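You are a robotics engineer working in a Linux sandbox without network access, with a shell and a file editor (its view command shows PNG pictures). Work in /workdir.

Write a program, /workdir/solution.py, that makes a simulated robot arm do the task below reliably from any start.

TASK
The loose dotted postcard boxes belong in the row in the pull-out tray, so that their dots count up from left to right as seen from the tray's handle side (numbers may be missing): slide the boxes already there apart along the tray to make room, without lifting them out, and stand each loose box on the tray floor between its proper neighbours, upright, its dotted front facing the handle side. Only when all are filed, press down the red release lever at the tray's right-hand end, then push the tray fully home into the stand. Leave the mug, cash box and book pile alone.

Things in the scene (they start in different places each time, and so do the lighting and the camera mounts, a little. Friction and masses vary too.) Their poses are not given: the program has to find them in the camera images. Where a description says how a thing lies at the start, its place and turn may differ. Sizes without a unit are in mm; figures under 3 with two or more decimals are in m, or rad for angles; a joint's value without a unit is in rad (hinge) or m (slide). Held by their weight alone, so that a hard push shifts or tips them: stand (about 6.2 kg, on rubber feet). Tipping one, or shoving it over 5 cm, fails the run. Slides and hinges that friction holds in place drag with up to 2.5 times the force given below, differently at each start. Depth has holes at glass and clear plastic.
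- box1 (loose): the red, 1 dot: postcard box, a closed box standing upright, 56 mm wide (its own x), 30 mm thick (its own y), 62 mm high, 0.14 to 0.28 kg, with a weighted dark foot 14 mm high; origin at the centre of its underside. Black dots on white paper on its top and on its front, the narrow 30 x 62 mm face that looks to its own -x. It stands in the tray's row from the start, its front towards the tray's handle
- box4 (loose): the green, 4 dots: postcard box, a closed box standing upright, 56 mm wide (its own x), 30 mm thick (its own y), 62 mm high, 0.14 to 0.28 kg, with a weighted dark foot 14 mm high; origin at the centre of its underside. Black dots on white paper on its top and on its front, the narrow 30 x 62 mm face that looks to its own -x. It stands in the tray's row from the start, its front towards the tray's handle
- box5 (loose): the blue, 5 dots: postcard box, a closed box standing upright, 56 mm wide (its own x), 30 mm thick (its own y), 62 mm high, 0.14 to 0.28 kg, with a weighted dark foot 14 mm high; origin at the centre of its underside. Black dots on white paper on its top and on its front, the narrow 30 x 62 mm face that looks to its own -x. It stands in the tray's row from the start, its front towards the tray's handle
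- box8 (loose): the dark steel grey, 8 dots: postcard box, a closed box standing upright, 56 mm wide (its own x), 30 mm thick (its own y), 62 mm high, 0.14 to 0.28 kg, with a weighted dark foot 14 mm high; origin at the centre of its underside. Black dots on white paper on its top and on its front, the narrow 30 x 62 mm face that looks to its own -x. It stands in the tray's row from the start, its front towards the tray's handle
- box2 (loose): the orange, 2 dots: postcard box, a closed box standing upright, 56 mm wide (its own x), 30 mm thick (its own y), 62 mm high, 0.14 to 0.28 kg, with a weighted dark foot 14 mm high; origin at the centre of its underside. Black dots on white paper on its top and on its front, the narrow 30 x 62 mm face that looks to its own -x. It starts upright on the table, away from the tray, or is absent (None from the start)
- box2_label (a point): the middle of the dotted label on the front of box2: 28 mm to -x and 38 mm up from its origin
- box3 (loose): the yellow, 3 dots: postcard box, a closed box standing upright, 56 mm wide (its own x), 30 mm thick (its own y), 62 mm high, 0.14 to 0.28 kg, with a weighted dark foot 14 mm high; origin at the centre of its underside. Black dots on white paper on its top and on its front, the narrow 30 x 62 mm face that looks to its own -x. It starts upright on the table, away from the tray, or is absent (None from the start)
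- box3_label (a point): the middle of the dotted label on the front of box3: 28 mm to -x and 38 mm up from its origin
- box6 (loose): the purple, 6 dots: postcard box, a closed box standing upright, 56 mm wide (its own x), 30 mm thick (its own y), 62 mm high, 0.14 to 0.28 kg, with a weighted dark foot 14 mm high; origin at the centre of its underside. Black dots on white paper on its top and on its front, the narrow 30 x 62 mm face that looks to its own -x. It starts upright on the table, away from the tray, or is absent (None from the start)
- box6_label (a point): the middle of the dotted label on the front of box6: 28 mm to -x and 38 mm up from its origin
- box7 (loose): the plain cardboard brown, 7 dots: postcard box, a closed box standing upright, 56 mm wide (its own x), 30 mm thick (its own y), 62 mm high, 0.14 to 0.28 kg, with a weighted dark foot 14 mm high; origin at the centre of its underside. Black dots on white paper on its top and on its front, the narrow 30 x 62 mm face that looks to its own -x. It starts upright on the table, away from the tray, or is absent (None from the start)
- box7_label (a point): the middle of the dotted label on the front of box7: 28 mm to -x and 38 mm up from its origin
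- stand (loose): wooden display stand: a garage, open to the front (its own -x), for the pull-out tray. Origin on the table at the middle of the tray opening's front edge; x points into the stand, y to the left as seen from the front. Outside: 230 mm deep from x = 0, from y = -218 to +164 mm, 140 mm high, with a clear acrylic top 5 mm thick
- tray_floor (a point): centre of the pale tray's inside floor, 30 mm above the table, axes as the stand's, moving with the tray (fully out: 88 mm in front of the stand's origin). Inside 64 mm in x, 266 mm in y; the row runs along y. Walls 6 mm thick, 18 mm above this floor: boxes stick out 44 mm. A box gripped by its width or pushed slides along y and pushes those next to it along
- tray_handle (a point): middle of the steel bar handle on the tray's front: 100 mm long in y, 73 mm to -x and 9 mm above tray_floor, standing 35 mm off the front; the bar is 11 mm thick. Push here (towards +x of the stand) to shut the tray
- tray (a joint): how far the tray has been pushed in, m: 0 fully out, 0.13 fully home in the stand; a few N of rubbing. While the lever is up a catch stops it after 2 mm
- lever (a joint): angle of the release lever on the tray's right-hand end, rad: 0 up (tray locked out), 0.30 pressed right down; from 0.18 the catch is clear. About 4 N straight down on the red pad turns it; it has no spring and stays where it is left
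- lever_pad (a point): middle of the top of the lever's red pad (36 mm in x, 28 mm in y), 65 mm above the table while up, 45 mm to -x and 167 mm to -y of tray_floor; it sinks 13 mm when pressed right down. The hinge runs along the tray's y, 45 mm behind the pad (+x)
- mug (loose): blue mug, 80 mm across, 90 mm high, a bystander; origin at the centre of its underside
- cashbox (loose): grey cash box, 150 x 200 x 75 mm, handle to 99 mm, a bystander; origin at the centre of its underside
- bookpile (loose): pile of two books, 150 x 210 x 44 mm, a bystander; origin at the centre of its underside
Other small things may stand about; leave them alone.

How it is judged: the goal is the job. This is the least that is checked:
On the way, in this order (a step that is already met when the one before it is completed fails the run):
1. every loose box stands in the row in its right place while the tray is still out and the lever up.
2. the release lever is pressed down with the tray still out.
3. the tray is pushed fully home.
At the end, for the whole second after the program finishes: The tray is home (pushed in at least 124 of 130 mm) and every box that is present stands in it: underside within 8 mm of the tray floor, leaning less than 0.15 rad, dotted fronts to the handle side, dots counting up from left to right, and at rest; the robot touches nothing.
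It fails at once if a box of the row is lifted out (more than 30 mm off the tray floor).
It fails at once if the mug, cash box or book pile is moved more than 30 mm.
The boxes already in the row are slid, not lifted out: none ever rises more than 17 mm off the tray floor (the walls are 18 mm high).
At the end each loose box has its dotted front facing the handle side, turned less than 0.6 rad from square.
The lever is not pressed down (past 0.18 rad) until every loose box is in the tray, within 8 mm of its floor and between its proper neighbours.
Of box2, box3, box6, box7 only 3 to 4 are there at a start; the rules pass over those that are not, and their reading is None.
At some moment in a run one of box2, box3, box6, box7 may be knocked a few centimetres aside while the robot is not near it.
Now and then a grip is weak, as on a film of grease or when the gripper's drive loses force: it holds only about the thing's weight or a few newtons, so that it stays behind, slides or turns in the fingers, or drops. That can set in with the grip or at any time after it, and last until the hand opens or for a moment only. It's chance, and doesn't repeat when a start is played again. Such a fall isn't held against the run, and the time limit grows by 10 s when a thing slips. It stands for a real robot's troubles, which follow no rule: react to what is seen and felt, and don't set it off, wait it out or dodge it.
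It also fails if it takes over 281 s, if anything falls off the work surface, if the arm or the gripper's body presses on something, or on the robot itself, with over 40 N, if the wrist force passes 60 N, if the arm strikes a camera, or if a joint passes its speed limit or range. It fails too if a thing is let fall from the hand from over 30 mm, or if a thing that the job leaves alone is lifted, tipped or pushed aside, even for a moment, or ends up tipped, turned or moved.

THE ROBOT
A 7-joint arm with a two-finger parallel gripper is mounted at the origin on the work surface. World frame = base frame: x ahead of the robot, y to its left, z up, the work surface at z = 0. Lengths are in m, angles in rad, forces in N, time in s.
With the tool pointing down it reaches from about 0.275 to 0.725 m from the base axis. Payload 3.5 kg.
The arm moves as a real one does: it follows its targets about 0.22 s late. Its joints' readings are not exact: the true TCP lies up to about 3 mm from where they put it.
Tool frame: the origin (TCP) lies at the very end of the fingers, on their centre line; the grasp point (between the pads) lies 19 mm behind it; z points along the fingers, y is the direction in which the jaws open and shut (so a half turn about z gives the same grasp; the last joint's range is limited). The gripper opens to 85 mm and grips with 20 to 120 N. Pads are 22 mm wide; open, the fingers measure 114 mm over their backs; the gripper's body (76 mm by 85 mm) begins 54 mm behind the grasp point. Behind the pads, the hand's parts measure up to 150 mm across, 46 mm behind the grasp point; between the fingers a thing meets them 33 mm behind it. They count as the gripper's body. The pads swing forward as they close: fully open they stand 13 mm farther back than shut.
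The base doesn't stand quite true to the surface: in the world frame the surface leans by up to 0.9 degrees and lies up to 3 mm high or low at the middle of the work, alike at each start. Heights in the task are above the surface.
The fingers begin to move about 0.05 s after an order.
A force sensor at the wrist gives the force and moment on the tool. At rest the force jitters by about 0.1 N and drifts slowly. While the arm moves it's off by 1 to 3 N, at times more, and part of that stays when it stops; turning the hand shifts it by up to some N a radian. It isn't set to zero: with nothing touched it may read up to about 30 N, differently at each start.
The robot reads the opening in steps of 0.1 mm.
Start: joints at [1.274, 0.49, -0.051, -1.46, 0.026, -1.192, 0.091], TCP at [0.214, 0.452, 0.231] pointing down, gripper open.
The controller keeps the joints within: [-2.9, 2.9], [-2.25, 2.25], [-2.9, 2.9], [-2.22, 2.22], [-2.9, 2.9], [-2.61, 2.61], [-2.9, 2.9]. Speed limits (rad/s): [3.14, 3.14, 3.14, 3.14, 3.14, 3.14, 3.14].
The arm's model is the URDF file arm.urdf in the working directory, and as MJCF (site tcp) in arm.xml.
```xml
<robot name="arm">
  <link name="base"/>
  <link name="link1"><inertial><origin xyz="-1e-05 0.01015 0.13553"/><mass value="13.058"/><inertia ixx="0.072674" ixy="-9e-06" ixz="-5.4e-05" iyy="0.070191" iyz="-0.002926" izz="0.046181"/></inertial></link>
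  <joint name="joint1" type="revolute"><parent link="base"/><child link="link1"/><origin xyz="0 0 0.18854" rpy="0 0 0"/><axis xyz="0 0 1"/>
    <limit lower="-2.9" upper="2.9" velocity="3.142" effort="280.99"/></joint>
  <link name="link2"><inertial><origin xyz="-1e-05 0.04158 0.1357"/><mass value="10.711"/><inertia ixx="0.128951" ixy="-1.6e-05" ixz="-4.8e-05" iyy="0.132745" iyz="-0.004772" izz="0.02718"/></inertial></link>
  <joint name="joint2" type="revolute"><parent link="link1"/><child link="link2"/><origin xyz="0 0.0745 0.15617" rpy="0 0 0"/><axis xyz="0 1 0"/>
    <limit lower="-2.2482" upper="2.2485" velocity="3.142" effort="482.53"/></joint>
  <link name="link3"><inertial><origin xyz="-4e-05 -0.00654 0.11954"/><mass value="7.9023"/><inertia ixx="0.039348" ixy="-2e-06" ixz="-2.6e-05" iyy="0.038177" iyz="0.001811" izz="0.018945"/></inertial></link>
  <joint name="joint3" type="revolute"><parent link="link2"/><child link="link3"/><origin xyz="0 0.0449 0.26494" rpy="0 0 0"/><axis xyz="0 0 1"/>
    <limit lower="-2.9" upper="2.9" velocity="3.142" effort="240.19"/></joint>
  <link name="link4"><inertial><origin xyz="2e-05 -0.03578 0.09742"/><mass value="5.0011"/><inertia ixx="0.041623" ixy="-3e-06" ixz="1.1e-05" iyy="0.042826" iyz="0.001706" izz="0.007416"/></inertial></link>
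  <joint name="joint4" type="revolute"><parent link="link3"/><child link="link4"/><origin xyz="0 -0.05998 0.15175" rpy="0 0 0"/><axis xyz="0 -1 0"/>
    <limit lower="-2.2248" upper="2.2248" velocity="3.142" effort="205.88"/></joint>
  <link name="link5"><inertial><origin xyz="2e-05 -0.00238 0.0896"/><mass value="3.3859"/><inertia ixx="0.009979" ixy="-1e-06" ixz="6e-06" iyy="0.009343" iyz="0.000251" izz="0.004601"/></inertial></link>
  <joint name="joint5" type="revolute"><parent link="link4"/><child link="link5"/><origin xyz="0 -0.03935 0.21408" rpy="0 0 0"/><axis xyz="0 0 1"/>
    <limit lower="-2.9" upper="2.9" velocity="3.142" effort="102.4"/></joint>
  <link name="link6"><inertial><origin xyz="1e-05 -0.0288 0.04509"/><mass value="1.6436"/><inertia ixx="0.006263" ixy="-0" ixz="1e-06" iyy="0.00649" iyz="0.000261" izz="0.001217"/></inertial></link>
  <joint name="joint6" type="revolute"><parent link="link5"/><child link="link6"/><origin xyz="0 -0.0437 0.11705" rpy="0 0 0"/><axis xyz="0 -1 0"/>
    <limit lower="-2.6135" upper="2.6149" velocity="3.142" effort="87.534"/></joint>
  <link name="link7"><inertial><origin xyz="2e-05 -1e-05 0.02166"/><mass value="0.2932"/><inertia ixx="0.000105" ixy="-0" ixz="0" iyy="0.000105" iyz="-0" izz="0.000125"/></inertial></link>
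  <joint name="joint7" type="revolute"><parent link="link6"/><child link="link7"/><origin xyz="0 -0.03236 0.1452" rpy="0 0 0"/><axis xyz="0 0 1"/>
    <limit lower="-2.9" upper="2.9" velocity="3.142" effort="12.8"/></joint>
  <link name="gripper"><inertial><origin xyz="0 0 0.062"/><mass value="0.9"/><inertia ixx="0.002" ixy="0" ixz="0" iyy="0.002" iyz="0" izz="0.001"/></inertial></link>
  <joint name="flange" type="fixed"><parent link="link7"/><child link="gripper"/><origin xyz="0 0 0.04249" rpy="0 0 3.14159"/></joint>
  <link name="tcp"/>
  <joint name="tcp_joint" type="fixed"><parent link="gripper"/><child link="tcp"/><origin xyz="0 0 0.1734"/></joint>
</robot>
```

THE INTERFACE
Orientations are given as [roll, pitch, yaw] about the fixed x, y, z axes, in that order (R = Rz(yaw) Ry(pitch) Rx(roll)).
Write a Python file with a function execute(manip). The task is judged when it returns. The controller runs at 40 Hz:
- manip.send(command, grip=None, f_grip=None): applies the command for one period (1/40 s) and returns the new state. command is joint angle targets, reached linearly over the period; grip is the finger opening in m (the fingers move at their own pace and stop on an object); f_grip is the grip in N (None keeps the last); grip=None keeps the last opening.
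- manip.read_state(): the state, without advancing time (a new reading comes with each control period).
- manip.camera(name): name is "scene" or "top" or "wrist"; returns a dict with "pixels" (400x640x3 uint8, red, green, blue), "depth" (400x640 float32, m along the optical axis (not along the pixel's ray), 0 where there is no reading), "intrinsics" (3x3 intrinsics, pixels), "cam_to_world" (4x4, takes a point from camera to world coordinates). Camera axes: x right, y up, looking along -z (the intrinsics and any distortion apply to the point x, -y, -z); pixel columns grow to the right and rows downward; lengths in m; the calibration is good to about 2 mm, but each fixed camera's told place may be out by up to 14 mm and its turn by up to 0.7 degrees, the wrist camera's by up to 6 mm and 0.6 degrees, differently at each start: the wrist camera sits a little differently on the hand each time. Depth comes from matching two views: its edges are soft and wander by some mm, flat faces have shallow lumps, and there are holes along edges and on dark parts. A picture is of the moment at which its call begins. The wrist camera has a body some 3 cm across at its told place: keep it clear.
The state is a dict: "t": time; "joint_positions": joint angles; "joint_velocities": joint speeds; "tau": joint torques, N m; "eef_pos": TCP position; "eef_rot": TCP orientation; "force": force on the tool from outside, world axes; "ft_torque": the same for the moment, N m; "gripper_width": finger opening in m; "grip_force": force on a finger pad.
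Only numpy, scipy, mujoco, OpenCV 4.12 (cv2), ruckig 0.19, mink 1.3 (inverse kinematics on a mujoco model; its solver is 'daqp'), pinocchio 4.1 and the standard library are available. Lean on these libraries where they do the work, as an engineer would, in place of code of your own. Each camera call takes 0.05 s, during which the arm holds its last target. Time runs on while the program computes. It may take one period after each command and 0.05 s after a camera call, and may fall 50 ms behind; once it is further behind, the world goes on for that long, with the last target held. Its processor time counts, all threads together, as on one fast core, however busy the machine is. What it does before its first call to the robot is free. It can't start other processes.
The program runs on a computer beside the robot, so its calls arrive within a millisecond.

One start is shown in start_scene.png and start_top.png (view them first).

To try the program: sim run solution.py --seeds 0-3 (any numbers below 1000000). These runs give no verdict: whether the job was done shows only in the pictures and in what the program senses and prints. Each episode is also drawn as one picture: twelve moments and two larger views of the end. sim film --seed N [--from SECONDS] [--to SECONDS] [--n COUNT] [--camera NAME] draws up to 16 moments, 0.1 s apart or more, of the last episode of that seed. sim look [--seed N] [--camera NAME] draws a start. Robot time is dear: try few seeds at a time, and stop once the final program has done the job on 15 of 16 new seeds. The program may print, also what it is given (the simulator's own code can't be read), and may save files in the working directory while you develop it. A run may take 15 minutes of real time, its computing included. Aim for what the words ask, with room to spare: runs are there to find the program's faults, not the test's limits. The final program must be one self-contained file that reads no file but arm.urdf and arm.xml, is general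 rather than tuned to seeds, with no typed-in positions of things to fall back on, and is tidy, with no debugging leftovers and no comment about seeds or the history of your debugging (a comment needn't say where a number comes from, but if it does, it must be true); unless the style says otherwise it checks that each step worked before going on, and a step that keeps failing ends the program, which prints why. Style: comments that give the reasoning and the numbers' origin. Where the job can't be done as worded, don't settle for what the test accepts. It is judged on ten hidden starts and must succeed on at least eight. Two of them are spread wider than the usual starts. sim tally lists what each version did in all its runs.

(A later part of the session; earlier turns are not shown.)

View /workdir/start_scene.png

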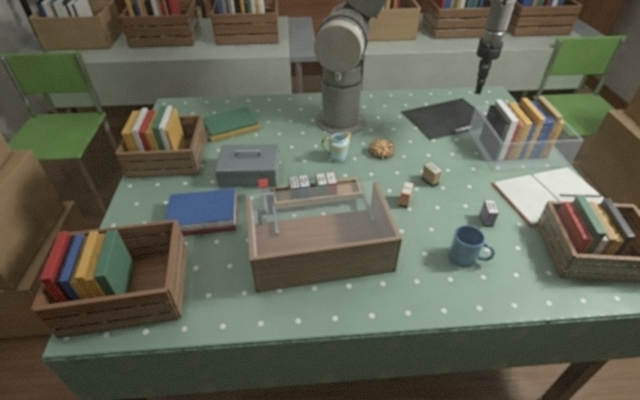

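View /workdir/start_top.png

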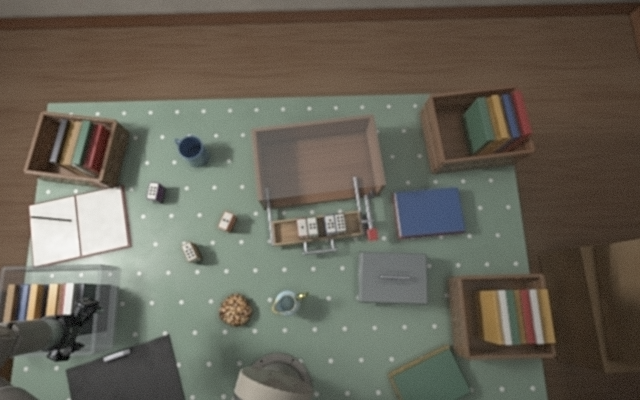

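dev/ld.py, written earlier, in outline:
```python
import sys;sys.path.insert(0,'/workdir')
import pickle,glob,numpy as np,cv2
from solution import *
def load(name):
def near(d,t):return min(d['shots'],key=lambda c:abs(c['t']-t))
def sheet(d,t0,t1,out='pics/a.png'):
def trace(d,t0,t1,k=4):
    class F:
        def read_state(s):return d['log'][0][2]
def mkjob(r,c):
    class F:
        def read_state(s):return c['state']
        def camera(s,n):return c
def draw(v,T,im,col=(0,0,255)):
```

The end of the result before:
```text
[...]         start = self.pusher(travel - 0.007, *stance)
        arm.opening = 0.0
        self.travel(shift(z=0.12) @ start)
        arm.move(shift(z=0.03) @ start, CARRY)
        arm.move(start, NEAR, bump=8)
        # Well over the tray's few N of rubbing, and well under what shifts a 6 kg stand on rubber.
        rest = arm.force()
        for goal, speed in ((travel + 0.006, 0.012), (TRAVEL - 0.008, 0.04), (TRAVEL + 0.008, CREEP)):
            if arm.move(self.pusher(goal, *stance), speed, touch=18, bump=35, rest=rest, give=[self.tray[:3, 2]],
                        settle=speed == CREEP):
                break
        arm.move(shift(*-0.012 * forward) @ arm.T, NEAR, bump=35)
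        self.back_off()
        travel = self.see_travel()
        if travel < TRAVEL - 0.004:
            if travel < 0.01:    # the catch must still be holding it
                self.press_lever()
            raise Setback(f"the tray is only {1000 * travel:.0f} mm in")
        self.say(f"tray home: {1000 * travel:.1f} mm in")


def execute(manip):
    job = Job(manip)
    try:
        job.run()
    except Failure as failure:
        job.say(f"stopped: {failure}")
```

```bash
cd /workdir && ls -t data/run_*.pkl | grep -v _s | head; cat > dev/t1.py <<'E'
import sys;sys.path.insert(0,'/workdir/dev')
from ld import *
d=load('22854245')
Ti=inv(d['tray'])
ts=[s['t'] for q,g,s in d['log'] if g==0.0 and s['gripper_width']<.005 and abs(apply(Ti,s['eef_pos'])[1]+.167)<.01 and apply(Ti,s['eef_pos'])[2]<.046]
print(ts[0],ts[-1]);trace(d,ts[0],ts[-1],4)
sheet(d,84,113)
E
python3 dev/t1.py
```

View /workdir/pics/a.png

```text
data/run_22855425.pkl
data/run_22854245.pkl
data/run_22818609.pkl
data/run_22718491.pkl
data/run_22495399.pkl
data/run_22494380.pkl
data/run_22458389.pkl
data/run_22404735.pkl
data/run_22166337.pkl
data/run_22156803.pkl
182.4833 187.0333
182.53 cmd [ -50.7 -166.    43. ] at [ -51.1 -166.    44.8] F [0. 0. 0.] w 0.0 g 0 dq 5.4 v 0.043
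182.63 cmd [ -50.7 -166.    43. ] at [ -50.7 -166.    43.9] F [-0.  -0.2  0.7] w 0.0 g 0 dq 2.3 v 0.020
182.73 cmd [ -50.7 -166.    43. ] at [ -50.6 -166.1   43.7] F [ 0.1 -0.   0.6] w 0.0 g 0 dq 1.0 v 0.008
182.83 cmd [ -50.7 -166.    43. ] at [ -50.6 -166.1   43.4] F [0.2 0.  0.6] w 0.0 g 0 dq 0.6 v 0.005
182.93 cmd [ -50.7 -166.    42.6] at [ -50.7 -166.    43.3] F [0.  0.  0.6] w 0.0 g 0 dq 1.1 v 0.004
183.03 cmd [ -50.7 -166.    41.6] at [ -50.6 -166.1   43.1] F [-0.1 -0.   0.9] w 0.0 g 0 dq 2.8 v 0.008
183.13 cmd [ -50.7 -166.    40.6] at [ -50.6 -166.    42.5] F [-0.1  0.   0.8] w 0.0 g 0 dq 3.8 v 0.016
183.23 cmd [ -50.7 -166.    39.6] at [ -50.7 -166.    41.6] F [-0.5 -0.   0.6] w 0.0 g 0 dq 4.2 v 0.019
183.33 cmd [ -50.7 -166.    38.6] at [ -50.8 -166.    40.6] F [-0.3  0.1  0.8] w 0.0 g 0 dq 4.4 v 0.021
183.43 cmd [ -50.7 -166.    37.6] at [ -50.8 -166.    39.6] F [-0.2  0.1  0.9] w 0.0 g 0 dq 4.4 v 0.022
183.53 cmd [ -50.7 -166.    36.6] at [ -50.7 -166.    38.6] F [-0.1  0.   0.7] w 0.0 g 0 dq 4.5 v 0.022
183.63 cmd [ -50.7 -166.    35.6] at [ -50.7 -166.    37.6] F [0.  0.1 0.7] w 0.0 g 0 dq 4.5 v 0.022
183.73 cmd [ -50.7 -166.    34.6] at [ -50.7 -165.9   36.6] F [ 0.3 -0.   0.8] w 0.0 g 0 dq 4.5 v 0.022
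183.83 cmd [ -50.7 -166.    33.6] at [ -50.7 -165.9   35.7] F [ 0.  -0.1  0.3] w 0.0 g 0 dq 4.5 v 0.024
183.93 cmd [ -50.7 -166.    32.6] at [ -50.8 -166.1   34.7] F [0.1 0.  0.6] w 0.0 g 0 dq 4.5 v 0.022
184.03 cmd [ -50.7 -166.    31.6] at [ -50.8 -166.1   33.7] F [0.  0.1 0.7] w 0.0 g 0 dq 4.5 v 0.021
184.13 cmd [ -50.7 -166.    30.6] at [ -50.8 -166.1   32.7] F [ 0.1 -0.   0.7] w 0.0 g 0 dq 4.5 v 0.023
184.23 cmd [ -50.7 -166.    29.6] at [ -50.8 -166.1   31.7] F [0.1 0.  0.9] w 0.0 g 0 dq 4.4 v 0.023
184.33 cmd [ -50.7 -166.    28.6] at [ -50.8 -166.1   30.7] F [0.4 0.1 1.1] w 0.0 g 0 dq 4.4 v 0.021
184.43 cmd [ -50.7 -166.    27.6] at [ -50.7 -166.1   29.9] F [-1.4  1.3  6.8] w 0.0 g 3 dq 4.9 v 0.009
184.53 cmd [ -50.7 -166.    26.6] at [ -50.8 -166.1   29.2] F [-2.1  1.2  8.8] w -0.0 g 4 dq 5.7 v 0.021
184.63 cmd [ -50.7 -166.    25.6] at [ -50.9 -166.1   28.3] F [-2.3  1.6  8.8] w -0.0 g 4 dq 5.8 v 0.023
184.73 cmd [ -50.7 -166.    24.6] at [ -50.9 -166.1   27.2] F [-2.7  1.2  8.8] w -0.0 g 4 dq 5.8 v 0.023
184.83 cmd [ -50.7 -166.    23.6] at [ -50.9 -166.1   26.2] F [-2.9  1.3  8.8] w -0.0 g 4 dq 5.7 v 0.021
184.93 cmd [ -50.7 -166.    22.6] at [ -50.9 -166.1   25.2] F [-2.9  1.4  8.8] w -0.0 g 4 dq 5.7 v 0.022
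185.03 cmd [ -50.7 -166.    21.6] at [ -50.9 -166.1   24.2] F [-2.5  1.4  8.9] w -0.0 g 4 dq 5.7 v 0.021
185.13 cmd [ -50.7 -166.    20.6] at [ -50.9 -166.1   23.2] F [-2.6  1.1  8.7] w -0.0 g 4 dq 5.7 v 0.022
185.23 cmd [ -50.7 -166.    19.6] at [ -50.9 -166.1   22.2] F [-2.4  1.2  8.7] w -0.0 g 4 dq 5.6 v 0.022
185.33 cmd [ -50.7 -166.    18.6] at [ -50.9 -166.1   21.2] F [-2.8  0.8  8.5] w -0.0 g 4 dq 5.6 v 0.022
185.43 cmd [ -50.7 -166.    17.6] at [ -50.9 -166.1   20.2] F [-2.7  1.3  8.5] w -0.0 g 4 dq 5.6 v 0.022
185.53 cmd [ -50.7 -166.    16.6] at [ -50.8 -166.1   19.2] F [-2.7  1.1  8.6] w -0.0 g 4 dq 5.6 v 0.021
185.63 cmd [ -50.7 -166.    15.6] at [ -50.8 -166.1   18.2] F [-2.4  1.   8.7] w -0.0 g 4 dq 5.6 v 0.020
185.73 cmd [ -50.7 -166.    14.6] at [ -50.8 -166.1   17.2] F [-2.4  0.8  8.5] w -0.0 g 4 dq 5.5 v 0.022
185.83 cmd [ -50.7 -166.    14. ] at [ -50.7 -166.1   16.2] F [-2.5  0.9  8.4] w -0.0 g 4 dq 4.6 v 0.021
185.93 cmd [ -50.7 -166.    14. ] at [ -50.4 -166.2   15.7] F [-2.6  1.7 14.4] w -0.0 g 7 dq 3.1 v 0.014
186.03 cmd [ -50.7 -166.    14. ] at [ -50.1 -166.2   15.6] F [-2.7  2.1 16.3] w -0.0 g 8 dq 2.1 v 0.006
186.13 cmd [ -50.  -166.2   15.5] at [ -50.  -166.2   15.5] F [-2.6  2.3 16.7] w -0.0 g 8 dq 0.2 v 0.001
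186.23 cmd [ -50.  -166.2   15.5] at [ -50.  -166.2   15.5] F [-2.6  2.4 16.7] w -0.0 g 8 dq 0.2 v 0.001
186.33 cmd [ -50.  -166.2   15.5] at [ -50.  -166.2   15.5] F [-2.8  2.4 16.9] w -0.0 g 8 dq 0.2 v 0.001
186.43 cmd [ -50.  -166.2   15.5] at [ -50.  -166.2   15.5] F [-2.9  2.4 16.6] w -0.0 g 8 dq 0.2 v 0.001
186.53 cmd [ -50.  -166.2   16.1] at [ -50.  -166.2   15.5] F [-2.5  2.4 16.8] w -0.0 g 8 dq 1.4 v 0.001
186.63 cmd [ -50.  -166.2   22.3] at [ -50.  -166.2   15.5] F [-2.1  2.3 16.8] w -0.0 g 8 dq 14.6 v 0.002
186.73 cmd [ -50.1 -166.2   33.8] at [ -50.7 -165.9   16.3] F [ 1.  -0.3  0.8] w 0.0 g 0 dq 36.3 v 0.121
186.83 cmd [ -50.1 -166.2   45.8] at [ -53.1 -165.1   21.5] F [-0.7  0.4 -0.4] w 0.0 g 0 dq 46.3 v 0.204
186.93 cmd [ -50.1 -166.2   56.5] at [ -51.3 -165.4   33. ] F [0.1 0.1 1.2] w 0.0 g 0 dq 48.7 v 0.234
187.03 cmd [ -50.1 -166.2   60.4] at [ -49.9 -166.2   45.4] F [0.3 0.2 1.1] w 0.0 g 0 dq 34.1 v 0.221
```

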